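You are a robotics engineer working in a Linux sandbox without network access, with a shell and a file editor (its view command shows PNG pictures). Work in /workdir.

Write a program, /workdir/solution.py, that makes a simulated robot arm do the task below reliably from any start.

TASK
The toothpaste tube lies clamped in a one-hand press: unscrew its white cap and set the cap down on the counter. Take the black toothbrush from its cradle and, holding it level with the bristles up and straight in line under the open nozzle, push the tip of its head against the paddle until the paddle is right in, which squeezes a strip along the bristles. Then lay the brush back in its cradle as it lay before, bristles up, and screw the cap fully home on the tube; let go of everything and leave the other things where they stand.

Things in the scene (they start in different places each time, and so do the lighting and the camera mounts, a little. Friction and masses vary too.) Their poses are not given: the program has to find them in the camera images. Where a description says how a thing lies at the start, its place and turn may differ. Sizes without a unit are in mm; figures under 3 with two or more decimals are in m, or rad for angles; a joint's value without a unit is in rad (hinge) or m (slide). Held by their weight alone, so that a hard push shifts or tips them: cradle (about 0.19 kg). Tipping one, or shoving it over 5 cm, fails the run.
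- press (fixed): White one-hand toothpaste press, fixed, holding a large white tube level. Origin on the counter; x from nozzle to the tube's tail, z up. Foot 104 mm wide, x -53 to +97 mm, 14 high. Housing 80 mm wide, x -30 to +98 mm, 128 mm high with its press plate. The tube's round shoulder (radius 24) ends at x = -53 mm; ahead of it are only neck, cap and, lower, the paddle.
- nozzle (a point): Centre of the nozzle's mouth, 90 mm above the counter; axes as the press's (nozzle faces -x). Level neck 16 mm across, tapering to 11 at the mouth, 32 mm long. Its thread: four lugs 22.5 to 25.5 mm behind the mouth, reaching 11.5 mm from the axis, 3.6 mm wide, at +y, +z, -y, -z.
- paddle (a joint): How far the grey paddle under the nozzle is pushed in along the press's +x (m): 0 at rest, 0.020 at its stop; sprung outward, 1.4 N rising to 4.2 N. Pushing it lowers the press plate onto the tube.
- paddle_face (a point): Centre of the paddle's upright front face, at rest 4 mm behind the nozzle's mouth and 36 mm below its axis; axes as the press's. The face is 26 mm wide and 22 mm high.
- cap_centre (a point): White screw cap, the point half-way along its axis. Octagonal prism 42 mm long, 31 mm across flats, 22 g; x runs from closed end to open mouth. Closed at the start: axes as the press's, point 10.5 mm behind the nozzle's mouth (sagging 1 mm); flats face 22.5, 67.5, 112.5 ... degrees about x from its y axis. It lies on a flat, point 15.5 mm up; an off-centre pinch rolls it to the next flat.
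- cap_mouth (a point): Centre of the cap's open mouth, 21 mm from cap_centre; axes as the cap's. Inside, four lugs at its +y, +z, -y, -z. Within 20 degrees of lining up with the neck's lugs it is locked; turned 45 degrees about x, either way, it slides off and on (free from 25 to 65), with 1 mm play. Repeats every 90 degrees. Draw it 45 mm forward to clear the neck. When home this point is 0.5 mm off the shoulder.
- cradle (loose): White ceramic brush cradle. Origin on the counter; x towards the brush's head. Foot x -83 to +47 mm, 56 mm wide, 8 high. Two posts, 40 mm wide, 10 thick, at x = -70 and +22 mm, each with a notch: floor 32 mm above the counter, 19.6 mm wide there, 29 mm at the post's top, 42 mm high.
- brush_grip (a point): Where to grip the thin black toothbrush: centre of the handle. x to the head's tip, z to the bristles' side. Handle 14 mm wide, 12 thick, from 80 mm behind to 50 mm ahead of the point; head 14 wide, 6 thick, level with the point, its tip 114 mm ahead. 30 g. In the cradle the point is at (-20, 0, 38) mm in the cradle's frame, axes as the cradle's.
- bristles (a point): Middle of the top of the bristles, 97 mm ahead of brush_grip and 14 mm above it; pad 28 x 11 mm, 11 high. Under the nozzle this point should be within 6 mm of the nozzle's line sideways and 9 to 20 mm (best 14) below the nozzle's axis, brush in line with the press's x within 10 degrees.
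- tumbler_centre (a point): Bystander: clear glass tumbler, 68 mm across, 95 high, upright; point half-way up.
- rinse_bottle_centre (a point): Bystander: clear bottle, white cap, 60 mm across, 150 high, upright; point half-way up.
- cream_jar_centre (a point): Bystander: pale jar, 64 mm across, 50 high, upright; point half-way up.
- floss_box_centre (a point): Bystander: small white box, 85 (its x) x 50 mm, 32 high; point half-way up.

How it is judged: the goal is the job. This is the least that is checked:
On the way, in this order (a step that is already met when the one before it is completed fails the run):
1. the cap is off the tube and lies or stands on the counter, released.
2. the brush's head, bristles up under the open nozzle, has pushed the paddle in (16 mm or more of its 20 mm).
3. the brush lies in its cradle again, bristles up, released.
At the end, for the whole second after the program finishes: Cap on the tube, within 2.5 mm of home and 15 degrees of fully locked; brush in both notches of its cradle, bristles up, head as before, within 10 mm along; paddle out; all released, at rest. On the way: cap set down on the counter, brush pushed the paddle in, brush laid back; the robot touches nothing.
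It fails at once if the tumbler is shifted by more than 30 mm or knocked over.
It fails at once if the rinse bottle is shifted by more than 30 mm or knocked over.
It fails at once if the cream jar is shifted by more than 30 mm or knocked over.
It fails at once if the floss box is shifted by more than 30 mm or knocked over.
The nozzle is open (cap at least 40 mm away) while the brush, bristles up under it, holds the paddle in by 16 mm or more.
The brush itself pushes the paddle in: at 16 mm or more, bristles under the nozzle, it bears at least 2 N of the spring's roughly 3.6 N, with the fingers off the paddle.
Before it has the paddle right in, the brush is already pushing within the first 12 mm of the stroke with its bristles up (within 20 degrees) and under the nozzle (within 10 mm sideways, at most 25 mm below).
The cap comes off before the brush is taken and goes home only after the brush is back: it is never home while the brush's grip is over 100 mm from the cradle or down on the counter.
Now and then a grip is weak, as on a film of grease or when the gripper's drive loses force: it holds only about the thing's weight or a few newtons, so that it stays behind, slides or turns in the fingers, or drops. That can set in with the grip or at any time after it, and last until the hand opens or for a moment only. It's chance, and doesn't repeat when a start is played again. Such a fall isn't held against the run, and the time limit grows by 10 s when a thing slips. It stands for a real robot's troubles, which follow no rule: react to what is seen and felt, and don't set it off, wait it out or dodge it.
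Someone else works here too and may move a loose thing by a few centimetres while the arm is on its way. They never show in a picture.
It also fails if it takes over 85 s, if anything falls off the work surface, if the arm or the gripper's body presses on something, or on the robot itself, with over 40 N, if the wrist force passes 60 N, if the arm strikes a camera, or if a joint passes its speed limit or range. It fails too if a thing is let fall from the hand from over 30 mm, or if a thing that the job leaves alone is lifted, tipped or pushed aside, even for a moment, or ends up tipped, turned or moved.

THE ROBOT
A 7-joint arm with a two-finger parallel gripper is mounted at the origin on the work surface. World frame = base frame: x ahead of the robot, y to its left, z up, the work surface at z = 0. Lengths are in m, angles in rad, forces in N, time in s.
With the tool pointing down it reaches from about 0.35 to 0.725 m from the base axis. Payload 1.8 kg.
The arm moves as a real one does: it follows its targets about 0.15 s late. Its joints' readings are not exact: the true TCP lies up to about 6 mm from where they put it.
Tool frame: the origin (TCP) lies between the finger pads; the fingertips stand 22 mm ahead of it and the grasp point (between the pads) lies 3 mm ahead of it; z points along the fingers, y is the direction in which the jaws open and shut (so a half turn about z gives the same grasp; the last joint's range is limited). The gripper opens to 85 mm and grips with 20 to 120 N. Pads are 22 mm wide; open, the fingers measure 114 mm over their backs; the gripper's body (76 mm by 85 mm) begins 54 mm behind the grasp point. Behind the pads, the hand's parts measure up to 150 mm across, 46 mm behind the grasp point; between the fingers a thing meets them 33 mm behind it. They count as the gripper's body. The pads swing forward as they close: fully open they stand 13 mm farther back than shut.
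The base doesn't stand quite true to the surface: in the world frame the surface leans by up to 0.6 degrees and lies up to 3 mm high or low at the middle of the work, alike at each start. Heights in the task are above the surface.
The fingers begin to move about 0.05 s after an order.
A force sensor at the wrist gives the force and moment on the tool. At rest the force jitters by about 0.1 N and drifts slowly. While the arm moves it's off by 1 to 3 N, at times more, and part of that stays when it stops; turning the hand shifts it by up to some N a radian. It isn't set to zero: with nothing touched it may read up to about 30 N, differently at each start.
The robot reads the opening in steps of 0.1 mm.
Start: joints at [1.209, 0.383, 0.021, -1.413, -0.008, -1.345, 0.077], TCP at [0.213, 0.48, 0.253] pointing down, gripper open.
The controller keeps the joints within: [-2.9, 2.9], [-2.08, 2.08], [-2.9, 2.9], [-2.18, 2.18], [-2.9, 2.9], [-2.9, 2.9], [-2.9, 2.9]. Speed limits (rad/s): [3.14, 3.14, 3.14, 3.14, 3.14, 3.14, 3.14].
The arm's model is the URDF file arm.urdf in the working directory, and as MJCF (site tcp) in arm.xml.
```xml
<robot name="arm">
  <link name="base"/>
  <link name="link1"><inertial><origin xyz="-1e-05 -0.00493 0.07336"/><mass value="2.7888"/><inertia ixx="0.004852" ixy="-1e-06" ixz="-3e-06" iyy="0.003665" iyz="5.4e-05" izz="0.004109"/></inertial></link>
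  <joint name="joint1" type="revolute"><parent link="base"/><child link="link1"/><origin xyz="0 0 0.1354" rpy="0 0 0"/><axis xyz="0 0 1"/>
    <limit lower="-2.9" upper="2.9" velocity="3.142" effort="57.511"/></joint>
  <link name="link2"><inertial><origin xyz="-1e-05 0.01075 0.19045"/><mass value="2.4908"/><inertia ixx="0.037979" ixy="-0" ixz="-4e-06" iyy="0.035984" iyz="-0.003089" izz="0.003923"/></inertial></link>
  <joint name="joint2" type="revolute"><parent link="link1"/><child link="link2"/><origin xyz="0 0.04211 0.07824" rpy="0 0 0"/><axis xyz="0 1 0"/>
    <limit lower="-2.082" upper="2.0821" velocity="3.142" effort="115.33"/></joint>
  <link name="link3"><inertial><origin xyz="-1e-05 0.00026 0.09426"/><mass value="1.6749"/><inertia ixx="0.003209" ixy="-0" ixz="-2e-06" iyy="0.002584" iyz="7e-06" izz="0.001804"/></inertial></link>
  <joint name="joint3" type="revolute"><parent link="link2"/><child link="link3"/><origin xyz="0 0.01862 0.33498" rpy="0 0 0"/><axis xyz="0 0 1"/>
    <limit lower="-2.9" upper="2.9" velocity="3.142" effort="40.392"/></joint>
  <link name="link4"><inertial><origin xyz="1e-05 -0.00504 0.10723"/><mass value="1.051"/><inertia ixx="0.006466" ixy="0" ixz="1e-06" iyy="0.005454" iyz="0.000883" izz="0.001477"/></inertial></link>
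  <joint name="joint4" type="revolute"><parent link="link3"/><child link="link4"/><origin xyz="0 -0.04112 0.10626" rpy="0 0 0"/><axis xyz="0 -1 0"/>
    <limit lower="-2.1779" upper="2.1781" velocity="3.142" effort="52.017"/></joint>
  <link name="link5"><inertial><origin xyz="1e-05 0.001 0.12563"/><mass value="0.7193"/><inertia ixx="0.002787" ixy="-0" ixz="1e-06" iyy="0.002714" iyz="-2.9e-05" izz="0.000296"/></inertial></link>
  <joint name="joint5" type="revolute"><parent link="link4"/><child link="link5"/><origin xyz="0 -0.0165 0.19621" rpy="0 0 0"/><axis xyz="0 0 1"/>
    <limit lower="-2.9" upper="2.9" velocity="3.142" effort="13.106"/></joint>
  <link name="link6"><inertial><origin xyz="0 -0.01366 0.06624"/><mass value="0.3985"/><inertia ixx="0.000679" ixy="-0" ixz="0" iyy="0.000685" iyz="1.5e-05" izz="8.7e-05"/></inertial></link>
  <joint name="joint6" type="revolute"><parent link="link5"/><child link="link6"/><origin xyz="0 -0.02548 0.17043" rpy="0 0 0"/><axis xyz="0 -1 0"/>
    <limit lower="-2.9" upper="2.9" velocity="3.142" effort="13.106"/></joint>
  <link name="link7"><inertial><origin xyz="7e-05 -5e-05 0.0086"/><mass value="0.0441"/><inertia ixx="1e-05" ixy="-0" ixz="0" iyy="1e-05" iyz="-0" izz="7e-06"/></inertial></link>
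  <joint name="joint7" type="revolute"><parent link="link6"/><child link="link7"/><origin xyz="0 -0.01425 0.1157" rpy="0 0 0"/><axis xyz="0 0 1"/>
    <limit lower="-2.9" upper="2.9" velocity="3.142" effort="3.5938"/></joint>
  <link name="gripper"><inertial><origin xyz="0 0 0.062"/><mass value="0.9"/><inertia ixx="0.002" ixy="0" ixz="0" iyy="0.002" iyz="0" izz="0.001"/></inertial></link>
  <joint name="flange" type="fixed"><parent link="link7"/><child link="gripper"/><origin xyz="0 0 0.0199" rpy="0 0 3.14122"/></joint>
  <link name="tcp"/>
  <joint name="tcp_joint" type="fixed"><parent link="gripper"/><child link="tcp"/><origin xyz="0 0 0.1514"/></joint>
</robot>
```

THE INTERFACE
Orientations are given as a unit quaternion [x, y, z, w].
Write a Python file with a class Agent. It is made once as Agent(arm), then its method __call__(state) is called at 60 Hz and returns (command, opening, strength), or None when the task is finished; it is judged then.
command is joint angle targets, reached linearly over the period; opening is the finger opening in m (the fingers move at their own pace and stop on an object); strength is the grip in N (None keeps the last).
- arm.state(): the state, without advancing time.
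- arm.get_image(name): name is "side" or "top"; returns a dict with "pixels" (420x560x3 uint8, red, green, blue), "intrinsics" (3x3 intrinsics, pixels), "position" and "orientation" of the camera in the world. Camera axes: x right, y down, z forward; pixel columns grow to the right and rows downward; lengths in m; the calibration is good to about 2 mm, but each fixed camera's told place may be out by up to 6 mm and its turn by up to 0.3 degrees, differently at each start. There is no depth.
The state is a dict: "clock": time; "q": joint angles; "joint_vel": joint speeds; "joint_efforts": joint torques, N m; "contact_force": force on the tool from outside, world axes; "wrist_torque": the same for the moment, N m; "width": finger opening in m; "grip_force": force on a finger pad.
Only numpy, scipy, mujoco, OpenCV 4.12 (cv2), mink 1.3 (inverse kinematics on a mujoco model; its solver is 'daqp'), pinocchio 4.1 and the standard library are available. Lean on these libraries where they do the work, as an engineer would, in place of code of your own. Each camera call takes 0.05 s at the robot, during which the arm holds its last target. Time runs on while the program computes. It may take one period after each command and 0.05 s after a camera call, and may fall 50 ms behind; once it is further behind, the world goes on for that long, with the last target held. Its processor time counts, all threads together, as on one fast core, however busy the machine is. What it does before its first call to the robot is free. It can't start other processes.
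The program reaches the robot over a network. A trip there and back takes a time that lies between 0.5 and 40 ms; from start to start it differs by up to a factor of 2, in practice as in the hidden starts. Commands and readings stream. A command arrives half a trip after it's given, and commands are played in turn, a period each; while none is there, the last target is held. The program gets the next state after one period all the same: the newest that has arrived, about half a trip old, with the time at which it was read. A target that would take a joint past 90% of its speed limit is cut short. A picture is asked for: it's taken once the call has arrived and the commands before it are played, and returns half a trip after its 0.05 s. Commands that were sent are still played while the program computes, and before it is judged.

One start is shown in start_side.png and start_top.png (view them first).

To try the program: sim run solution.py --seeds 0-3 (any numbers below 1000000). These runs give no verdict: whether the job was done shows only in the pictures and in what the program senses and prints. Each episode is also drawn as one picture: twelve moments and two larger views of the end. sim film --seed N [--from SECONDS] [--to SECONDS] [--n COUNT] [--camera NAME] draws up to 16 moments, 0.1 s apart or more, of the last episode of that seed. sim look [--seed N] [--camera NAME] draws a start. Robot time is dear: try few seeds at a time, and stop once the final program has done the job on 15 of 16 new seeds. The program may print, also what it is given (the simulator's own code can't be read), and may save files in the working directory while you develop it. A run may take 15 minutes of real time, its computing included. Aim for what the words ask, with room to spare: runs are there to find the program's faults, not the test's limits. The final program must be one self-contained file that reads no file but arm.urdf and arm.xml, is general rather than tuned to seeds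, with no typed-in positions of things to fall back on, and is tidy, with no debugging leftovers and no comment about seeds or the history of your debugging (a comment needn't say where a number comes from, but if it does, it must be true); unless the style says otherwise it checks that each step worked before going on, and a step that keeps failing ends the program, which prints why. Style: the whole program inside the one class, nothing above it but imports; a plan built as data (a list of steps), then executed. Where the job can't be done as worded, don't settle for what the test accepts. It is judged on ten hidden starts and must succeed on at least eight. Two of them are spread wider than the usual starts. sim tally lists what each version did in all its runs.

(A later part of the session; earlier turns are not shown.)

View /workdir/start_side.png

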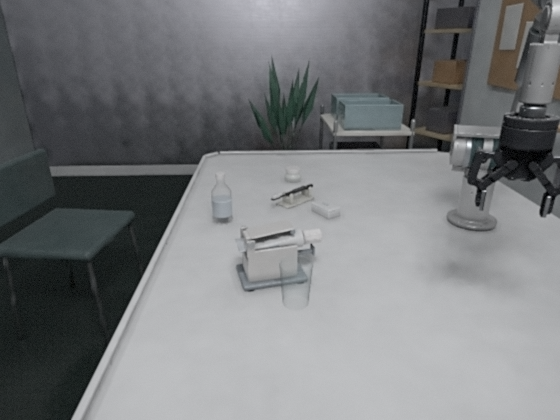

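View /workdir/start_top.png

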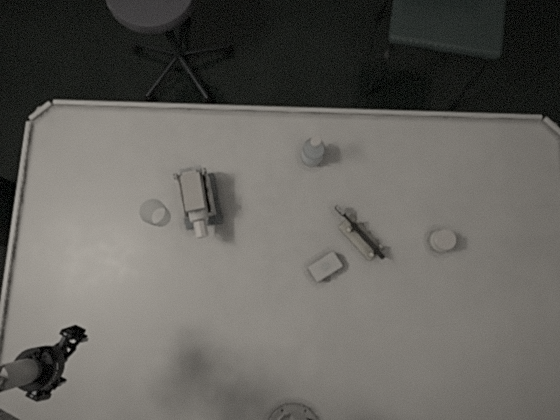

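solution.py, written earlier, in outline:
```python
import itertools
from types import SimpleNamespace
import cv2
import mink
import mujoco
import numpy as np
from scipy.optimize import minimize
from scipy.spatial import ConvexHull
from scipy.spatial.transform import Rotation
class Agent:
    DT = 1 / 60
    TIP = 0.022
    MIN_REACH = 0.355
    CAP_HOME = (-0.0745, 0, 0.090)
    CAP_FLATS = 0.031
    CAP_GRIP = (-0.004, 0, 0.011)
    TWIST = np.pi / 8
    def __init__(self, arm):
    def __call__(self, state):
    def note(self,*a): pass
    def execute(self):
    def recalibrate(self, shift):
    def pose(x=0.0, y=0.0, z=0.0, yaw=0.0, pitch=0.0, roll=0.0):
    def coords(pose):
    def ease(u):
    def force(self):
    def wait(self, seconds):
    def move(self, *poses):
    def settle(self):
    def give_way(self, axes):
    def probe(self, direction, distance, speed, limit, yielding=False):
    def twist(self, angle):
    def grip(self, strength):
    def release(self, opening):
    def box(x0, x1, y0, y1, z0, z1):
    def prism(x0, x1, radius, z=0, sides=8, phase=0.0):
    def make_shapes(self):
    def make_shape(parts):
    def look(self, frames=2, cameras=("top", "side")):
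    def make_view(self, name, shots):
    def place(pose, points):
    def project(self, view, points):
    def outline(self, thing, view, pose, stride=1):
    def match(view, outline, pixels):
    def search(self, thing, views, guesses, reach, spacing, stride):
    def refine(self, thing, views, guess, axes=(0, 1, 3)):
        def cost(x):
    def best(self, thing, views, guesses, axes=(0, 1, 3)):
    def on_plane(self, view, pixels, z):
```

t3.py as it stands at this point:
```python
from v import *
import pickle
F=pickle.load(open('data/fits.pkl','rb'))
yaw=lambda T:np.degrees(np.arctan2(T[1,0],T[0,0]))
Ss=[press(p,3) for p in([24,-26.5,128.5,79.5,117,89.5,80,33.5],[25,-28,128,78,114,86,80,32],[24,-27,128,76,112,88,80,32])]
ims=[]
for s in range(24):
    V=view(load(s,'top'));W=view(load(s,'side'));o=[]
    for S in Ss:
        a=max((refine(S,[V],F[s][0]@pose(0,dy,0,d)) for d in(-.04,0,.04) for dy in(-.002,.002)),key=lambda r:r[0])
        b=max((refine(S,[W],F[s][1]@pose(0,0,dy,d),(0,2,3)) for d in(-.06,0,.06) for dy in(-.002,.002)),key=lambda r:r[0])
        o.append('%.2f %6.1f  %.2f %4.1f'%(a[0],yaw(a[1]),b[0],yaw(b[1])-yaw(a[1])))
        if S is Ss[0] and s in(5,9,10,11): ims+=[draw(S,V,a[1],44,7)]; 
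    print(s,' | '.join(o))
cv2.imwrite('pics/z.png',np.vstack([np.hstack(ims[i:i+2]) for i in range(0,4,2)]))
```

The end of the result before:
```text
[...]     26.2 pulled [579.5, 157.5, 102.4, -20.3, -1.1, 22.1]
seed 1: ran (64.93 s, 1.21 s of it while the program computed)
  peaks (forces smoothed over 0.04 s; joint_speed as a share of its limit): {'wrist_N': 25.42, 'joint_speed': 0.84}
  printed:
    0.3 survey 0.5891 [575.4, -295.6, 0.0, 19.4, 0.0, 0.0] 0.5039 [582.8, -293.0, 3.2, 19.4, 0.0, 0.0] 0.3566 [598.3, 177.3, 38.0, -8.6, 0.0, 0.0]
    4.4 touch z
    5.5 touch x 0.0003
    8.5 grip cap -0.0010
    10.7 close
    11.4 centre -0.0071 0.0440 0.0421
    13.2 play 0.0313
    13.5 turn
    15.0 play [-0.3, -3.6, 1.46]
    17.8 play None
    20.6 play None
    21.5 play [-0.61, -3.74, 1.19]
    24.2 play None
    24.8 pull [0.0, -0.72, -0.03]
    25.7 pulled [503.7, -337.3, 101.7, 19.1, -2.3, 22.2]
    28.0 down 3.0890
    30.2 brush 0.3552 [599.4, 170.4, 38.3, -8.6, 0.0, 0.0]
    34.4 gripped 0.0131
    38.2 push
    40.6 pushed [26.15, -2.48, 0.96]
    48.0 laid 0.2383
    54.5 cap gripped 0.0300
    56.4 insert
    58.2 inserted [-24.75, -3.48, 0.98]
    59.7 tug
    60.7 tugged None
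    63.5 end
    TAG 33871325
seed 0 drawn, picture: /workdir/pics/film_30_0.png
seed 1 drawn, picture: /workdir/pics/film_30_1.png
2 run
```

```bash
cd /workdir; cat > pl.py <<'E'
import pickle,sys,numpy as np
from solution import Agent as A
np.set_printoptions(precision=1,suppress=True,linewidth=220,floatmode='fixed',sign=' ')
d=pickle.load(open(f'data/r{sys.argv[1]}.pkl','rb')); Pi=np.linalg.inv(d['vars']['press'])
t0,t1,k=float(sys.argv[2]),float(sys.argv[3]),int(sys.argv[4]); u=[1e3,1e3,1e3,57.3,57.3,57.3]
for st,T,H,f0,tag,op in d['log'][::k]:
    if t0<st['clock']<t1: print('%.2f'%st['clock'],tag[:8],A.coords(Pi@T)*u,(A.coords(Pi@H)-A.coords(Pi@T))*u,'F',Pi[:3,:3]@(st['contact_force']-f0),'w%.1f g%.0f'%(st['width']*1e3,st['grip_force']))
E
python pl.py 1 10.6 27 10; python pl.py 1 38 42 10; python pl.py 1 53 61 10
```

View /workdir/pics/film_30_1.png

```text
10.74 close [-78.5  11.3  99.2   0.0   0.0 -22.5] [ 0.3  0.1  0.1  0.0 -0.0  0.0] F [ 0.2  0.1 -0.0] w60.0 g0
10.91 close [-78.5  11.3  99.2   0.0   0.0 -22.5] [ 0.0 -0.0  0.0 -0.0 -0.0  0.0] F [ 0.4  0.1  0.2] w56.9 g0
11.07 close [-78.5  11.3  99.2   0.0   0.0 -22.5] [-0.2 -1.1  0.6  0.1  0.1 -0.2] F [ 0.1 -0.6  1.3] w52.7 g1
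11.24 close [-78.5  11.3  99.2   0.0   0.0 -22.5] [-1.4 -3.4  0.8 -0.0 -0.1 -0.3] F [ 0.6 -0.5  1.1] w48.6 g1
11.41 close [-78.5  11.3  99.2   0.0   0.0 -22.5] [-1.5 -5.0  1.7  0.2 -0.1 -0.6] F [ 1.1 -2.4  1.6] w44.4 g1
11.57 centre [-78.5   7.0  99.2   0.0   0.0 -22.5] [-1.6 -1.0  1.7  0.2 -0.1 -0.6] F [ 1.0 -2.3  1.9] w44.0 g1
11.74 centre [-78.5   4.2  99.2   0.0   0.0 -22.5] [-2.3  0.8 -0.1  0.0  0.0 -0.2] F [ 1.3 -3.0  1.6] w44.0 g1
11.91 centre [-78.5   4.2  99.2   0.0   0.0 -22.5] [-3.0  0.4 -1.4 -0.3  0.2  0.1] F [ 0.0 -1.6  0.7] w44.0 g1
12.07 centre [-78.5   4.2  99.2   0.0   0.0 -22.5] [-3.1  0.4 -1.1 -0.3  0.3  0.2] F [ 0.1 -1.2  0.0] w44.0 g1
12.24 centre [-78.5   4.2  99.2   0.0   0.0 -22.5] [-2.3  0.4 -1.0 -0.3  0.2  0.2] F [-0.5 -0.7  0.5] w44.0 g0
12.41 centre [-78.5   4.2  99.2   0.0   0.0 -22.5] [-1.2  0.3 -0.7 -0.2  0.1  0.1] F [-0.6 -0.7  0.5] w44.0 g0
12.57 centre [-78.5   4.2  99.2   0.0   0.0 -22.5] [-0.4  0.3 -0.5 -0.1  0.0  0.1] F [ 0.1  0.2  0.1] w44.0 g0
12.74 centre [-78.5   4.2  99.2   0.0   0.0 -22.5] [-0.5 -2.7  1.4  0.3  0.2 -0.4] F [-0.6 -3.2  1.7] w36.1 g2
12.91 centre [-78.5   4.2  99.2   0.0   0.0 -22.5] [-0.5 -3.9  2.0  0.2  0.1 -0.5] F [ 0.3 -2.7  0.7] w32.1 g20
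13.07 centre [-78.5   4.2  99.2   0.0   0.0 -22.5] [-0.4 -3.9  2.0  0.2  0.1 -0.6] F [ 0.1 -2.1  1.4] w31.3 g40
13.24 play [-78.5   4.2  99.2   0.0   0.0 -22.5] [-0.4 -3.9  2.0  0.3  0.1 -0.6] F [ 0.0 -2.5  1.2] w31.3 g40
13.41 play [-78.5   4.2 100.2   0.0   0.0 -22.5] [-0.4 -3.9  1.1  0.3  0.1 -0.6] F [ 0.0 -2.7  0.7] w31.3 g40
13.57 turn [-78.5   4.1 100.2   0.0   0.0 -22.0] [-0.5 -3.7  1.1  0.2  0.1 -1.0] F [ 0.8 -3.8  0.9] w31.3 g40
13.74 turn [-78.5   3.2 100.4  -0.0   0.0 -18.2] [-1.0 -2.9  1.9  0.3  0.2 -4.2] F [ 2.1 -6.9 -3.5] w31.3 g40
13.91 turn [-78.5   1.5 100.8  -0.0   0.0  -9.9] [-1.2 -1.9  2.1  0.3  0.3 -8.8] F [ 1.5 -6.1 -3.5] w31.3 g40
14.07 turn [-78.5  -0.7 100.9  -0.0   0.0   1.1] [ -1.3  -1.2   1.9   0.2   0.6 -11.9] F [ 0.6 -4.2 -1.4] w31.3 g40
14.24 turn [-78.5  -2.8 100.7   0.0   0.0  11.8] [ -0.6  -1.3   1.9   0.4   0.7 -12.1] F [-0.1 -3.7  2.4] w31.3 g41
14.41 turn [-78.5  -4.3 100.3   0.0   0.0  19.3] [-0.3 -2.1  1.8  0.4  0.6 -9.2] F [ 0.5 -3.1  2.9] w31.3 g41
14.57 turn [-78.5  -4.8 100.1   0.0   0.0  22.3] [-0.3 -3.1  1.6  0.5  0.5 -4.8] F [ 0.6 -3.5  3.2] w31.3 g41
14.74 turn [-78.5  -4.9 100.1   0.0   0.0  22.5] [-0.3 -3.5  1.5  0.5  0.4 -1.7] F [ 1.0 -5.7  3.4] w31.3 g41
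14.91 turn [-78.5  -4.9 100.1   0.0   0.0  22.5] [-0.3 -3.6  1.4  0.5  0.3 -1.1] F [ 1.2 -6.1  2.6] w31.3 g41
15.07 play [-78.5  -7.6 100.1   0.0   0.0  22.5] [-0.3 -0.9  1.5  0.5  0.4 -1.0] F [ 0.8 -5.2  1.0] w31.3 g41
15.24 play [-78.5  -4.9 100.1   0.0   0.0  22.5] [-0.2 -3.8  1.2  0.4  0.3 -0.6] F [ 0.0 -5.0  2.6] w31.3 g41
15.41 play [-78.5  -4.9 100.1   0.0   0.0  22.5] [-0.3 -3.8  1.1  0.1  0.1 -0.5] F [ 1.7 -6.8  5.7] w31.3 g41
15.57 play [-78.5  -5.0 100.1   0.0   0.0  22.5] [-0.4 -3.8  1.0  0.1  0.1 -0.5] F [ 1.6 -7.0  6.3] w31.3 g41
15.74 play [-78.5  -5.5 100.1   0.0   0.0  22.5] [-0.4 -3.3  1.0  0.0  0.1 -0.5] F [ 1.6 -6.9  6.2] w31.3 g41
15.91 play [-78.5  -6.0 100.1   0.0   0.0  22.5] [-0.4 -2.8  1.0  0.0  0.1 -0.5] F [ 1.6 -6.9  6.2] w31.3 g41
16.07 play [-78.5  -6.5 100.1   0.0   0.0  22.5] [-0.4 -2.3  1.0  0.0  0.1 -0.5] F [ 1.5 -6.9  6.1] w31.3 g41
16.24 play [-78.5  -7.0 100.1   0.0   0.0  22.5] [-0.4 -1.8  1.0  0.1  0.1 -0.5] F [ 1.1 -6.2  4.8] w31.3 g41
16.41 play [-78.5  -7.5 100.1   0.0   0.0  22.5] [-0.4 -1.3  1.1  0.1  0.1 -0.5] F [ 0.8 -5.9  3.8] w31.3 g41
16.57 play [-78.5  -8.0 100.1   0.0   0.0  22.5] [-0.3 -0.8  1.0  0.1  0.1 -0.4] F [ 0.5 -5.3  3.9] w31.3 g41
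16.74 play [-78.5  -8.5 100.1   0.0   0.0  22.5] [-0.3 -0.4  1.0  0.1  0.1 -0.3] F [ 0.2 -4.6  4.1] w31.3 g41
16.91 play [-78.5  -9.0 100.1   0.0   0.0  22.5] [-0.3  0.0  0.9  0.1  0.1 -0.2] F [-0.2 -4.3  4.0] w31.3 g41
17.07 play [-78.5  -9.5 100.1   0.0   0.0  22.5] [-0.3  0.5  0.9  0.2  0.1 -0.2] F [-0.6 -3.8  4.1] w31.3 g41
17.24 play [-78.5 -10.0 100.1   0.0   0.0  22.5] [-0.3  0.9  0.8  0.2  0.1 -0.1] F [-0.8 -3.2  4.1] w31.3 g41
17.41 play [-78.5 -10.5 100.1   0.0   0.0  22.5] [-0.2  1.4  0.8  0.2  0.1 -0.0] F [-1.3 -2.7  4.2] w31.3 g41
17.57 play [-78.5 -10.9 100.1   0.0   0.0  22.5] [-0.2  1.7  0.8  0.2  0.1  0.1] F [-1.5 -2.1  4.4] w31.3 g41
17.74 play [-78.5 -10.9 100.1   0.0   0.0  22.5] [-0.1  1.6  0.8  0.2  0.1  0.1] F [-1.6 -1.7  4.5] w31.3 g41
17.91 play [-78.5  -7.1 100.1   0.0   0.0  22.5] [-0.1 -2.2  0.8  0.2  0.1  0.1] F [-1.6 -1.8  4.6] w31.3 g41
18.07 play [-78.5  -4.9 100.1   0.0   0.0  22.5] [-0.2 -4.3  0.7  0.1 -0.0 -0.1] F [ 0.8 -4.5  8.4] w31.3 g41
18.24 play [-78.5  -4.9 100.1   0.0   0.0  22.5] [-0.2 -4.2  0.7  0.1 -0.1 -0.4] F [ 1.7 -7.1  8.0] w31.3 g41
18.41 play [-78.5  -4.9 100.3   0.0   0.0  22.5] [-0.2 -4.2  0.5  0.0 -0.1 -0.4] F [ 1.7 -7.5  7.9] w31.3 g41
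18.57 play [-78.5  -4.9 100.8   0.0   0.0  22.5] [-0.2 -4.1  0.0  0.0 -0.1 -0.4] F [ 1.7 -7.3  7.4] w31.3 g41
18.74 play [-78.5  -4.9 101.3   0.0   0.0  22.5] [-0.3 -4.1 -0.5  0.0 -0.1 -0.4] F [ 1.6 -7.1  6.7] w31.3 g41
18.91 play [-78.5  -4.9 101.8   0.0   0.0  22.5] [-0.3 -4.1 -0.9  0.0 -0.1 -0.4] F [ 1.6 -7.1  6.0] w31.3 g41
19.07 play [-78.5  -4.9 102.3   0.0   0.0  22.5] [-0.3 -4.1 -1.4  0.0 -0.1 -0.4] F [ 1.4 -7.0  5.4] w31.3 g41
19.24 play [-78.5  -4.9 102.8   0.0   0.0  22.5] [-0.3 -4.1 -1.9 -0.0 -0.0 -0.4] F [ 1.8 -7.2  4.7] w31.3 g41
19.41 play [-78.5  -4.9 103.3   0.0   0.0  22.5] [-0.3 -4.0 -2.4  0.0 -0.0 -0.4] F [ 1.9 -7.7  3.9] w31.3 g41
19.57 play [-78.5  -4.9 103.8   0.0   0.0  22.5] [-0.3 -4.0 -2.8  0.0 -0.0 -0.4] F [ 2.1 -8.0  3.1] w31.3 g41
19.74 play [-78.5  -4.9 104.3   0.0   0.0  22.5] [-0.4 -4.0 -3.2  0.0  0.0 -0.4] F [ 2.0 -8.3  2.4] w31.3 g41
19.91 play [-78.5  -4.9 104.8   0.0   0.0  22.5] [-0.5 -3.9 -3.7  0.0  0.0 -0.4] F [ 2.2 -8.6  1.6] w31.3 g41
20.07 play [-78.5  -4.9 105.3   0.0   0.0  22.5] [-0.5 -3.8 -4.0  0.0  0.1 -0.4] F [ 2.2 -8.7  1.1] w31.3 g41
20.24 play [-78.5  -4.9 105.8   0.0   0.0  22.5] [-0.6 -3.7 -4.4  0.1  0.1 -0.4] F [ 2.4 -8.9  0.6] w31.3 g41
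20.41 play [-78.5  -4.9 106.1   0.0   0.0  22.5] [-0.6 -3.6 -4.6  0.1  0.1 -0.4] F [ 2.7 -9.2 -0.3] w31.3 g41
20.57 play [-78.5  -4.9 106.1   0.0   0.0  22.5] [-0.6 -3.6 -4.5  0.0  0.1 -0.4] F [ 2.8 -9.4 -0.5] w31.3 g41
20.74 play [-78.5  -4.9 101.2   0.0   0.0  22.5] [-0.6 -3.6  0.4  0.0  0.1 -0.4] F [ 2.8 -9.5 -0.4] w31.3 g41
20.91 play [-78.5  -4.9 100.1   0.0   0.0  22.5] [-0.6 -3.7  1.3  0.1  0.1 -0.4] F [ 0.8 -7.4  2.5] w31.3 g41
21.07 play [-78.5  -4.9 100.1   0.0   0.0  22.5] [-0.6 -3.7  1.3  0.0 -0.0 -0.4] F [ 0.8 -6.5  5.0] w31.3 g41
21.24 play [-78.5  -4.9  99.8   0.0   0.0  22.5] [-0.6 -3.7  1.5 -0.0 -0.0 -0.4] F [ 1.0 -6.5  5.2] w31.3 g41
21.41 play [-78.5  -4.9  99.3   0.0   0.0  22.5] [-0.6 -3.7  2.0 -0.0 -0.0 -0.4] F [ 0.8 -6.5  5.6] w31.3 g41
21.57 play [-78.5  -4.9 100.5   0.0   0.0  22.5] [-0.6 -3.8  0.7  0.1 -0.1 -0.4] F [ 0.8 -6.2  6.1] w31.3 g41
21.74 play [-78.5  -4.9 100.1   0.0   0.0  22.5] [-0.6 -3.8  1.2  0.1 -0.1 -0.4] F [ 0.8 -6.2  6.1] w31.3 g41
21.91 play [-78.5  -4.9 100.1   0.0   0.0  22.5] [-0.6 -3.7  1.1  0.1 -0.1 -0.4] F [ 0.8 -6.2  6.0] w31.3 g41
22.07 play [-78.2  -4.9 100.1   0.0   0.0  22.5] [-0.9 -3.7  1.2  0.1 -0.1 -0.4] F [ 0.9 -6.2  6.1] w31.3 g41
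22.24 play [-77.7  -4.9 100.1   0.0   0.0  22.5] [-1.4 -3.8  1.2  0.1 -0.1 -0.4] F [ 1.0 -6.3  6.1] w31.3 g41
22.41 play [-77.2  -4.9 100.1   0.0   0.0  22.5] [-1.9 -3.7  1.2  0.1 -0.0 -0.5] F [ 1.0 -6.4  5.9] w31.3 g41
22.57 play [-76.7  -4.9 100.1   0.0   0.0  22.5] [-2.4 -3.7  1.2  0.1 -0.0 -0.5] F [ 1.1 -6.4  5.9] w31.3 g41
22.74 play [-76.2  -4.9 100.1   0.0   0.0  22.5] [-2.9 -3.7  1.2  0.1  0.0 -0.5] F [ 1.1 -6.8  5.7] w31.3 g41
22.91 play [-75.7  -4.9 100.1   0.0   0.0  22.5] [-3.4 -3.7  1.2  0.1  0.1 -0.5] F [ 0.9 -6.1  4.3] w31.3 g41
23.07 play [-75.2  -4.9 100.1   0.0   0.0  22.5] [-3.8 -3.7  1.2  0.1  0.1 -0.5] F [ 0.6 -5.5  4.5] w31.3 g41
23.24 play [-74.7  -4.9 100.1   0.0   0.0  22.5] [-4.3 -3.8  1.2  0.1  0.2 -0.5] F [ 0.3 -5.4  4.5] w31.3 g41
23.41 play [-74.2  -4.9 100.1   0.0   0.0  22.5] [-4.8 -3.8  1.2  0.0  0.2 -0.5] F [ 0.1 -5.2  4.4] w31.3 g41
23.57 play [-73.7  -4.9 100.1   0.0   0.0  22.5] [-5.2 -3.9  1.1  0.0  0.3 -0.5] F [ 0.1 -4.9  4.2] w31.3 g41
23.74 play [-73.2  -4.9 100.1   0.0   0.0  22.5] [-5.7 -4.0  1.0 -0.0  0.3 -0.5] F [-0.2 -4.8  4.1] w31.3 g41
23.91 play [-72.7  -4.9 100.1   0.0   0.0  22.5] [-6.1 -4.0  1.0  0.0  0.4 -0.5] F [-0.5 -4.5  4.1] w31.3 g41
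24.07 play [-72.5  -4.9 100.1   0.0   0.0  22.5] [-6.3 -4.0  0.9 -0.1  0.5 -0.5] F [-0.8 -4.2  4.2] w31.3 g41
24.24 play [-73.0  -4.9 100.1   0.0   0.0  22.5] [-5.7 -4.1  0.9 -0.1  0.6 -0.5] F [-1.0 -4.2  4.2] w31.3 g41
24.41 play [-78.2  -4.9 100.1   0.0   0.0  22.5] [-0.6 -4.1  0.9 -0.1  0.6 -0.5] F [-0.9 -4.2  4.1] w31.3 g41
24.57 play [-78.5  -4.9 100.1   0.0   0.0  22.5] [-0.4 -4.0  0.8 -0.1  0.2 -0.5] F [ 1.4 -6.7  7.5] w31.3 g41
24.74 play [-78.5  -4.9 100.1   0.0   0.0  22.5] [-0.4 -4.0  0.8 -0.1  0.1 -0.5] F [ 2.3 -7.1  7.6] w31.3 g41
24.91 pull [-81.8  -5.1 100.2   0.0   0.0  22.5] [ 2.9 -3.8  0.7 -0.1  0.0 -0.5] F [ 2.3 -7.5  7.7] w31.3 g41
25.07 pull [-86.0  -5.4 100.4   0.0   0.0  22.5] [ 6.9 -3.4  0.6  0.0 -0.3 -0.6] F [  4.0 -10.0   7.3] w31.3 g41
25.24 pull [-90.2  -5.9 100.5   0.0   0.0  22.5] [10.7 -2.9  0.5  0.0 -0.8 -0.6] F [  6.6 -12.2   5.7] w31.3 g41
25.41 pull [-94.3  -6.4 100.5   0.0   0.0  22.5] [14.5 -2.2  0.7 -0.2 -1.4 -0.4] F [  8.0 -13.2   3.1] w31.3 g41
25.57 pull [-98.5  -6.9 100.5   0.0   0.0  22.5] [18.2 -1.5  0.9 -0.3 -2.0 -0.3] F [  9.8 -13.0   0.9] w31.3 g41
25.74 pulled [-81.0  -7.2 100.5   0.0   0.0  22.5] [ 0.4 -1.1  0.9 -0.3 -2.4 -0.3] F [ 12.4 -15.4  -0.3] w31.3 g41
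25.91 pulled [-94.6  -7.2 100.5   0.0   0.0  22.5] [14.5 -1.3  1.0  0.1 -0.8 -0.5] F [ 4.9 -8.8  3.6] w31.3 g41
26.07 pulled [-109.2   -8.8   99.6   -0.0    0.0   21.0] [28.9  0.4  1.8 -0.3 -2.0  1.2] F [ 11.1 -13.7   0.5] w31.3 g41
26.24 pulled [-127.6  -15.8   95.4    0.0    0.0   14.3] [46.2  7.8  5.9 -0.4 -3.6  6.2] F [ 17.6 -17.7   1.5] w31.3 g41
26.41 pulled [-151.4  -24.9   89.9    0.0    0.0    5.5] [42.9 17.9  7.4  1.0 -1.6  9.6] F [-3.2  2.6 -3.0] w31.3 g40
26.57 pulled [-165.0  -30.2   80.5    0.0    0.0    0.5] [15.2  6.9  6.3 -0.4  0.0  6.1] F [-0.7 -1.7 -3.2] w31.3 g41
26.74 pulled [-166.3  -30.7   54.0    0.0    0.0    0.0] [15.0 10.3 21.7  0.1 -1.1  2.6] F [ 1.6  1.6  0.2] w31.3 g41
26.91 pulled [-166.3  -30.7   34.0    0.0    0.0    0.0] [ 6.3  5.4 20.3  0.1 -0.6  1.0] F [-1.7 -0.8  0.0] w31.3 g41
38.25 push [-200.5   -0.0   68.8    0.0   11.5    0.0] [-0.8 -0.0  0.1  0.0  0.0 -0.0] F [ 0.3  0.0 -0.1] w13.1 g42
38.42 push [-198.1    0.0   68.8    0.0   11.5    0.0] [-3.2  0.1 -0.5 -0.0  0.0  0.0] F [ 0.2  0.3 -0.0] w13.1 g42
38.58 push [-195.8    0.0   68.8    0.0   11.5    0.0] [-4.8  1.1 -1.4 -0.1  0.1  0.2] F [ 0.3  0.3 -0.6] w13.1 g42
38.75 push [-193.5    0.0   68.8    0.0   11.5    0.0] [-3.5  0.4 -0.6 -0.0  0.1  0.1] F [ 0.1  0.0  0.3] w13.1 g42
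38.92 push [-191.1    0.0   68.8    0.0   11.5    0.0] [-4.2  0.2 -0.2 -0.0  0.2  0.1] F [-1.4  0.5 -0.2] w13.1 g42
39.08 push [-188.8    0.0   68.8    0.0   11.5    0.0] [-5.6 -1.6  0.1 -0.3  0.2 -0.1] F [-1.8  0.4 -0.4] w13.1 g42
39.25 push [-186.5    0.0   68.8    0.0   11.5    0.0] [-4.9 -0.4  0.2 -0.6  0.3 -0.0] F [-2.1  0.1 -0.1] w13.1 g42
39.42 push [-184.1    0.0   68.8    0.0   11.5    0.0] [-4.0 -0.5  0.2 -0.3  0.2 -0.1] F [-2.9 -0.2 -0.4] w13.1 g42
39.58 push [-181.8    0.0   68.8    0.0   11.5    0.0] [-3.6 -0.5  0.2 -0.1  0.2 -0.1] F [-2.8 -0.6 -0.4] w13.1 g42
39.75 push [-179.5    0.0   68.8    0.0   11.5    0.0] [-3.7 -0.4  0.2 -0.1  0.1 -0.0] F [-3.0 -0.1  0.1] w13.1 g42
39.92 push [-177.1    0.0   68.8    0.0   11.5    0.0] [-4.3 -0.5  0.2 -0.1  0.2 -0.0] F [-3.7 -0.3 -0.2] w13.1 g42
40.08 push [-174.8    0.0   68.8    0.0   11.5    0.0] [-4.5 -0.6  0.2 -0.1  0.2 -0.0] F [-4.3  0.1 -0.5] w13.1 g42
40.25 push [-172.5    0.0   68.8    0.0   11.5    0.0] [-6.0 -1.4  0.5  0.3  0.3 -0.0] F [-3.6  0.8  0.1] w13.1 g42
40.42 push [-170.1    0.0   68.8    0.0   11.5    0.0] [-5.3 -1.2  0.4  0.1  0.3 -0.1] F [-4.6  0.7  0.4] w13.1 g42
40.58 push [-167.8    0.0   68.8    0.0   11.5    0.0] [-7.5 -2.3  0.9  0.4  0.7 -0.2] F [-7.0  1.2  0.4] w13.1 g42
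40.75 pushed [-175.5    0.0   68.8    0.0   11.5    0.0] [ 0.2 -2.6  1.0  0.5  0.9 -0.2] F [-8.3  2.1  1.0] w13.1 g42
40.92 pushed [-175.5    0.0   68.8    0.0   11.5    0.0] [ 0.0 -2.9 -0.4  0.3  0.5 -0.2] F [-4.7  0.5  0.9] w13.1 g42
41.36 pushed [-179.8    0.0   68.8    0.0   11.5    0.0] [ 4.3 -1.2 -0.3 -0.2  0.1 -0.2] F [-4.1 -0.9  0.2] w13.1 g42
41.52 pushed [-196.5    0.0   68.8    0.0   11.5    0.0] [18.1  1.2 -0.7 -0.2 -0.3  0.1] F [-3.1 -1.5  0.8] w13.1 g42
41.69 pushed [-201.4    0.0   68.8    0.0   11.5    0.0] [11.8  2.8 -0.9  0.1 -0.6  0.3] F [-2.6  1.0 -0.6] w13.1 g42
41.86 pushed [-201.4    0.0   68.8    0.0   11.5    0.0] [ 6.5  2.9 -0.9  0.3 -0.5  0.3] F [-2.1 -0.4  0.4] w13.1 g42
53.15 laid [-166.3  -30.7   32.2    0.0    0.0    0.0] [  0.2   0.1  21.5   0.0   0.0   0.0] F [ 0.3  1.2  0.2] w55.0 g0
53.32 laid [-166.3  -30.7   29.8    0.0    0.0    0.0] [-0.2  0.6  4.0  0.0  0.1  0.1] F [-0.9 -0.3 -0.4] w55.0 g0
53.48 laid [-166.3  -30.7   29.8    0.0    0.0    0.0] [ 0.0  0.0  0.4  0.0  0.0  0.0] F [-0.4  0.3 -0.0] w55.0 g0
53.65 laid [-166.3  -30.7   29.8    0.0    0.0    0.0] [ 0.1 -0.1  0.2  0.0 -0.0 -0.0] F [ 0.0 -0.1 -0.0] w53.7 g0
53.82 laid [-166.3  -30.7   29.8    0.0    0.0    0.0] [ 0.1 -0.1  0.1  0.0 -0.0 -0.0] F [ 0.0 -0.1 -0.1] w45.3 g0
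53.98 laid [-166.3  -30.7   29.8    0.0    0.0    0.0] [ 0.0 -0.2  0.1  0.0  0.0 -0.0] F [ 0.1 -0.2 -0.1] w37.0 g0
54.15 laid [-166.3  -30.7   29.8    0.0    0.0    0.0] [ 0.0 -0.2  0.1  0.0  0.0 -0.0] F [-0.1 -0.1  3.2] w30.6 g21
54.32 laid [-166.3  -30.7   29.8    0.0    0.0    0.0] [ 0.1 -0.2  0.4  0.0  0.0 -0.0] F [ 0.4 -0.2  1.3] w30.0 g43
54.48 laid [-166.3  -30.7   29.8    0.0    0.0    0.0] [ 0.0 -0.2  0.2  0.0 -0.0 -0.0] F [ 0.1 -0.1  2.2] w30.0 g43
54.65 cap grip [-166.3  -30.7   34.6    0.0    0.0    0.0] [ 0.0 -0.2 -4.5  0.0 -0.0 -0.0] F [-0.1 -0.3  2.2] w30.0 g43
54.82 cap grip [-166.3  -30.7   60.7    0.0    0.0    0.0] [ -1.1   2.6 -29.2  -0.1   0.1   0.5] F [ 0.4 -0.1 -1.3] w30.0 g43
54.98 cap grip [-165.0  -29.5   86.3    0.0    0.0    1.1] [ -2.4   0.8 -30.0  -0.0   0.2  -0.7] F [-0.2  0.3 -0.1] w30.0 g43
55.15 cap grip [-157.4  -22.4   93.1    0.0    0.0    7.2] [ -7.5  -5.3 -12.1  -0.0   0.1  -5.6] F [-0.3 -0.0  0.0] w30.0 g43
55.32 cap grip [-146.5  -12.3   97.2    0.0    0.0   16.1] [-11.2  -9.8  -4.3  -0.1   0.1  -9.0] F [ 1.2 -0.2 -0.1] w30.0 g43
55.48 cap grip [-138.8   -5.8   99.8    0.0    0.0   21.7] [-9.0 -7.4 -3.2 -0.1  0.2 -6.5] F [ 0.5 -0.9 -1.3] w30.0 g43
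55.65 cap grip [-125.0   -4.9  100.1    0.0    0.0   22.5] [-16.0  -3.0  -1.3  -0.2   0.2  -1.8] F [-0.1 -0.7 -1.4] w30.0 g43
55.82 cap grip [-115.5   -4.9  100.1    0.0    0.0   22.5] [-18.0  -5.0  -0.2  -0.2   0.7  -0.7] F [-0.2 -2.8 -0.9] w30.0 g43
55.98 cap grip [-115.5   -4.9  100.1    0.0    0.0   22.5] [ 1.1  1.6  0.2  0.1 -0.2 -0.0] F [ 0.9 -0.3 -1.3] w30.0 g43
56.42 insert [-115.3   -4.9  100.1    0.0    0.0   22.5] [-0.1  0.2  0.0  0.0  0.0 -0.0] F [-0.4 -0.3  0.0] w30.0 g43
56.59 insert [-112.9   -4.9  100.1    0.0    0.0   22.5] [-1.1  0.7  0.0  0.1  0.0 -0.0] F [-0.4 -0.2 -0.4] w30.0 g43
56.76 insert [-110.6   -4.9  100.1    0.0    0.0   22.5] [-3.2 -0.5 -0.0 -0.0  0.1 -0.0] F [ 0.1  0.4 -0.1] w30.0 g43
56.92 insert [-108.3   -4.9  100.1    0.0    0.0   22.5] [-3.4 -0.7 -0.0 -0.1  0.0 -0.0] F [-0.1  0.5  0.8] w30.0 g43
57.09 insert [-105.9   -4.9  100.1    0.0    0.0   22.5] [-2.4  0.0 -0.0  0.0 -0.0  0.0] F [-0.1  0.5  0.1] w30.0 g43
57.26 insert [-103.6   -4.9  100.1    0.0    0.0   22.5] [-3.8 -0.6 -0.2  0.2  0.4 -0.2] F [-0.4  1.1 -0.9] w30.0 g43
57.42 insert [-101.3   -4.9  100.1    0.0    0.0   22.5] [-4.6 -1.5 -0.1 -0.7  0.4 -0.1] F [-0.2  0.4 -0.0] w30.0 g43
57.59 insert [-98.9  -4.9 100.1   0.0   0.0  22.5] [-6.2 -2.2  0.1 -0.3  0.5 -0.2] F [-2.3  0.5  1.0] w30.0 g43
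57.76 insert [-96.6  -4.9 100.1   0.0   0.0  22.5] [-7.8 -2.8  0.3  0.3  0.4 -0.3] F [-3.0  0.8  2.0] w30.0 g43
57.92 insert [-94.3  -4.9 100.1   0.0   0.0  22.5] [-9.7 -3.0  0.7  0.1  0.8 -0.3] F [-4.4 -0.1  2.3] w30.0 g43
58.09 insert [-91.9  -4.9 100.2   0.0   0.0  22.5] [-11.5  -3.3   0.8   0.2   1.1  -0.3] F [-7.4  0.8  4.4] w30.0 g43
58.26 inserted [-103.4   -4.9  100.2    0.0    0.0   22.5] [ 7.7 -3.6  1.0 -0.8  0.2 -0.4] F [-1.7 -3.9 10.8] w30.0 g44
58.42 inserted [-103.4   -4.9  100.2    0.0    0.0   22.5] [ 7.5 -3.6  1.2 -0.8 -0.6 -0.5] F [ 1.4 -6.2  7.3] w30.0 g44
58.59 inserted [-103.4   -5.0  100.3    0.0    0.0   21.8] [ 7.4 -3.5  1.0 -0.7 -0.7  0.1] F [ 1.9 -6.8  7.3] w30.0 g44
58.76 inserted [-103.4   -4.4  100.7    0.0    0.0   17.5] [ 7.3 -3.9  0.5 -0.7 -0.8  3.6] F [ 2.1 -6.1  8.1] w30.0 g44
58.92 inserted [-103.4   -2.9  101.3   -0.0    0.0    8.8] [ 7.1 -4.7  0.2 -0.8 -0.8  8.1] F [ 1.0 -3.9  8.3] w30.0 g44
59.09 inserted [-103.4   -0.9  101.5   -0.0    0.0   -2.3] [ 6.8 -5.1  0.4 -0.9 -0.7 10.9] F [-0.8 -3.9  7.3] w30.0 g44
59.26 inserted [-103.4    1.1  101.4    0.0    0.0  -12.8] [ 6.7 -4.8  0.7 -1.0 -0.6 10.7] F [ 0.8 -1.1  6.0] w30.0 g43
59.42 inserted [-103.4    2.4  101.0    0.0    0.0  -19.8] [ 6.4 -3.9  0.8 -1.0 -0.7  7.5] F [ 0.4 -3.9  3.3] w30.0 g43
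59.59 inserted [-103.4    2.8  100.9    0.0    0.0  -22.4] [ 6.0 -2.5  0.9 -0.9 -0.8  3.2] F [ 1.1 -2.9  4.2] w30.0 g43
59.76 tug [-103.9    2.8  100.9    0.0    0.0  -22.5] [ 6.2 -1.8  0.9 -0.9 -1.0  0.6] F [ 0.7 -3.2  3.9] w30.0 g43
59.92 tug [-104.9    2.7  101.0    0.0    0.0  -22.5] [ 6.7 -1.3  1.2 -0.4 -0.9 -0.0] F [ 1.7 -3.9  4.9] w30.0 g43
60.09 tug [-105.9    2.7  101.0    0.0    0.0  -22.5] [ 7.4 -1.0  1.4 -0.4 -0.9 -0.1] F [ 1.4 -3.6  5.0] w30.0 g43
60.26 tug [-106.9    2.6  101.1    0.0    0.0  -22.5] [ 8.1 -0.7  1.5 -0.3 -0.9 -0.1] F [ 1.4 -3.8  5.4] w30.0 g43
60.42 tug [-107.9    2.5  101.2    0.0    0.0  -22.5] [ 8.8 -0.4  1.6 -0.3 -0.9 -0.1] F [ 1.5 -3.8  5.0] w30.0 g43
60.59 tug [-108.4    2.4  101.2    0.0    0.0  -22.5] [ 9.1 -0.2  1.6 -0.2 -1.0 -0.1] F [ 1.6 -4.2  5.1] w30.0 g43
60.76 tugged [-108.4    2.4  101.3    0.0    0.0  -22.5] [ 8.9 -0.1  1.6 -0.1 -1.0 -0.1] F [ 1.9 -4.4  4.9] w30.0 g43
60.92 tugged [-108.4    2.4  101.3    0.0    0.0  -22.5] [ 8.9 -0.1  1.6 -0.1 -1.0 -0.1] F [ 1.9 -4.4  5.1] w30.0 g43
```

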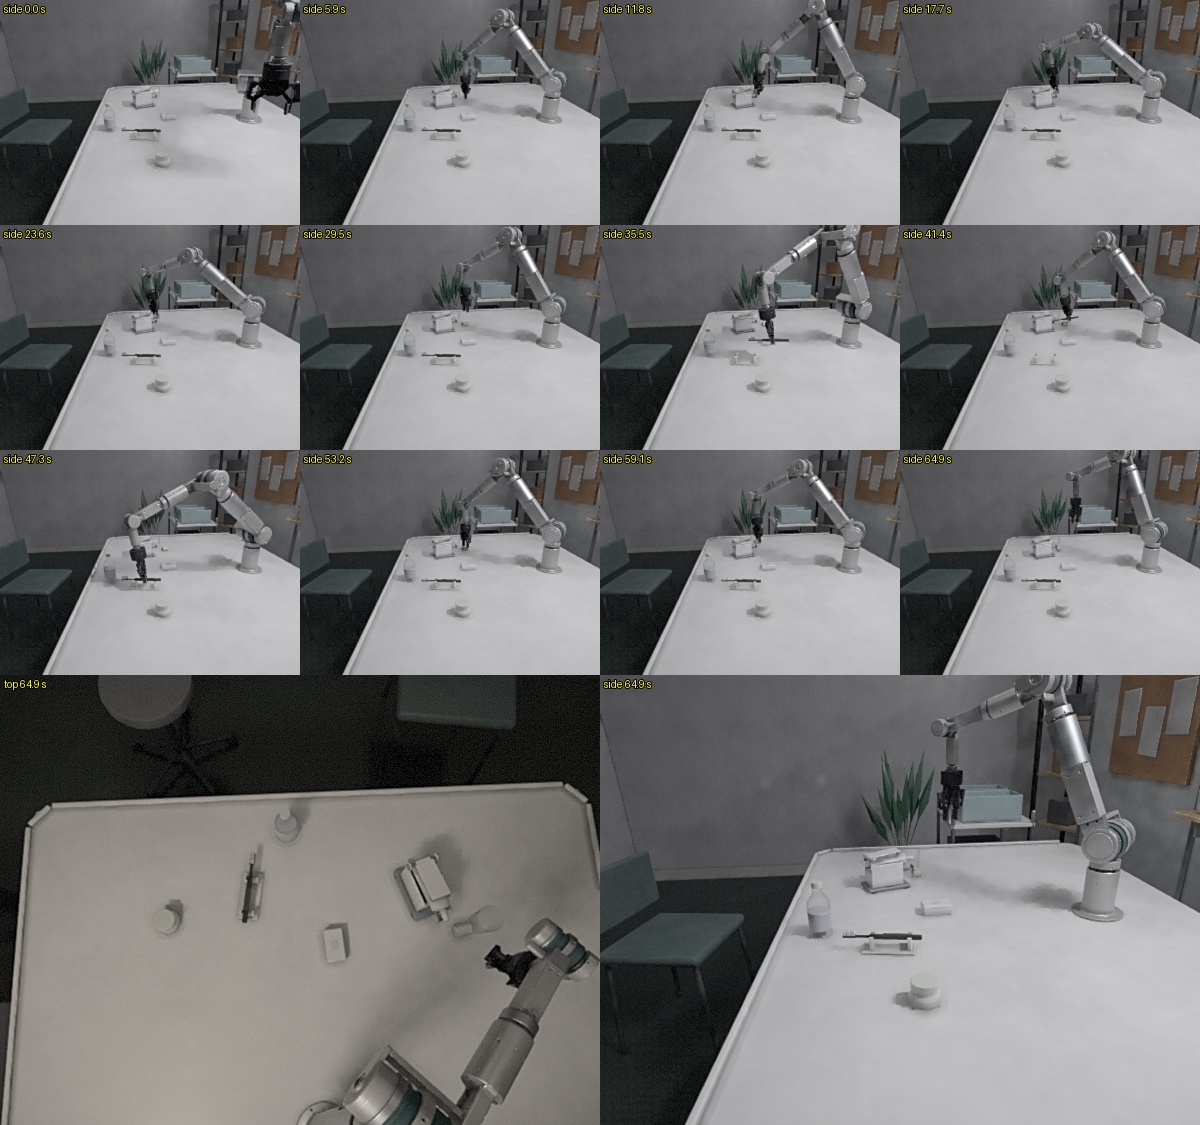

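```bash
cd /workdir; cat > id.py <<'E'
import pickle,sys,numpy as np,mink,mujoco,cv2
from solution import Agent as A
a=A(None); d=pickle.load(open('data/r1.pkl','rb')); L=d['log']; a.ik.update(L[0][0]['q'])
qc=[];G=[]
for st,T,*_ in L:
    a.tool_task.set_target(mink.SE3.from_matrix(T*[1,-1,-1,1]))
    for _ in range(2): a.ik.integrate_inplace(mink.solve_ik(a.ik,[a.tool_task,a.elbow_task],1.,'daqp',1e-4,limits=a.limits),1.)
    qc.append(a.ik.q.copy()); a.sensed.qpos[:]=st['q']; mujoco.mj_forward(a.model,a.sensed); G.append(a.sensed.qfrc_bias.copy())
qc=np.array(qc);q=np.array([l[0]['q'] for l in L]);tau=np.array([l[0]['joint_efforts'] for l in L])-G;t=np.array([l[0]['clock'] for l in L])
e=np.roll(qc,9,0)-q
m=(t>10)&(t<28); ims=[]
for j in range(7):
    im=np.full((200,1800,3),255,np.uint8); se=np.abs(e[m&(t<25.7),j]).max(); s2=np.abs(tau[m&(t<25.7),j]).max()
    for y,c in((e[m,j]/se,(0,0,255)),(tau[m,j]/s2,(255,0,0)),(0*t[m],(0,0,0))):
        cv2.polylines(im,[np.c_[(t[m]-10)*100,100-90*y].astype(np.int32)],False,c)
    cv2.putText(im,'j%d e %.1f mrad tau %.2f'%(j+1,se*1e3,s2),(5,20),0,.6,(0,0,0)); ims.append(im)
    mm=(t>15.5)&(t<25.5); k=20; de=(e[k:]-e[:-k])[mm[:-k],j]; dt=(tau[k:]-tau[:-k])[mm[:-k],j]; print(j+1,de@dt/(de@de),np.corrcoef(de,dt)[0,1])
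cv2.imwrite('pics/z.png',np.vstack(ims))
E
python id.py
```

View /workdir/pics/z.png

```text
1 390.81746264318065 0.5415924738338149
2 1223.5639784637415 0.764971090423393
3 1.740693002460549 0.047908597132527646
4 475.5396672989643 0.8403474362890547
5 41.80916904583859 0.7550435072931773
6 260.917253138644 0.9353654187753845
7 31.5878787565166 0.5297829875959221
```

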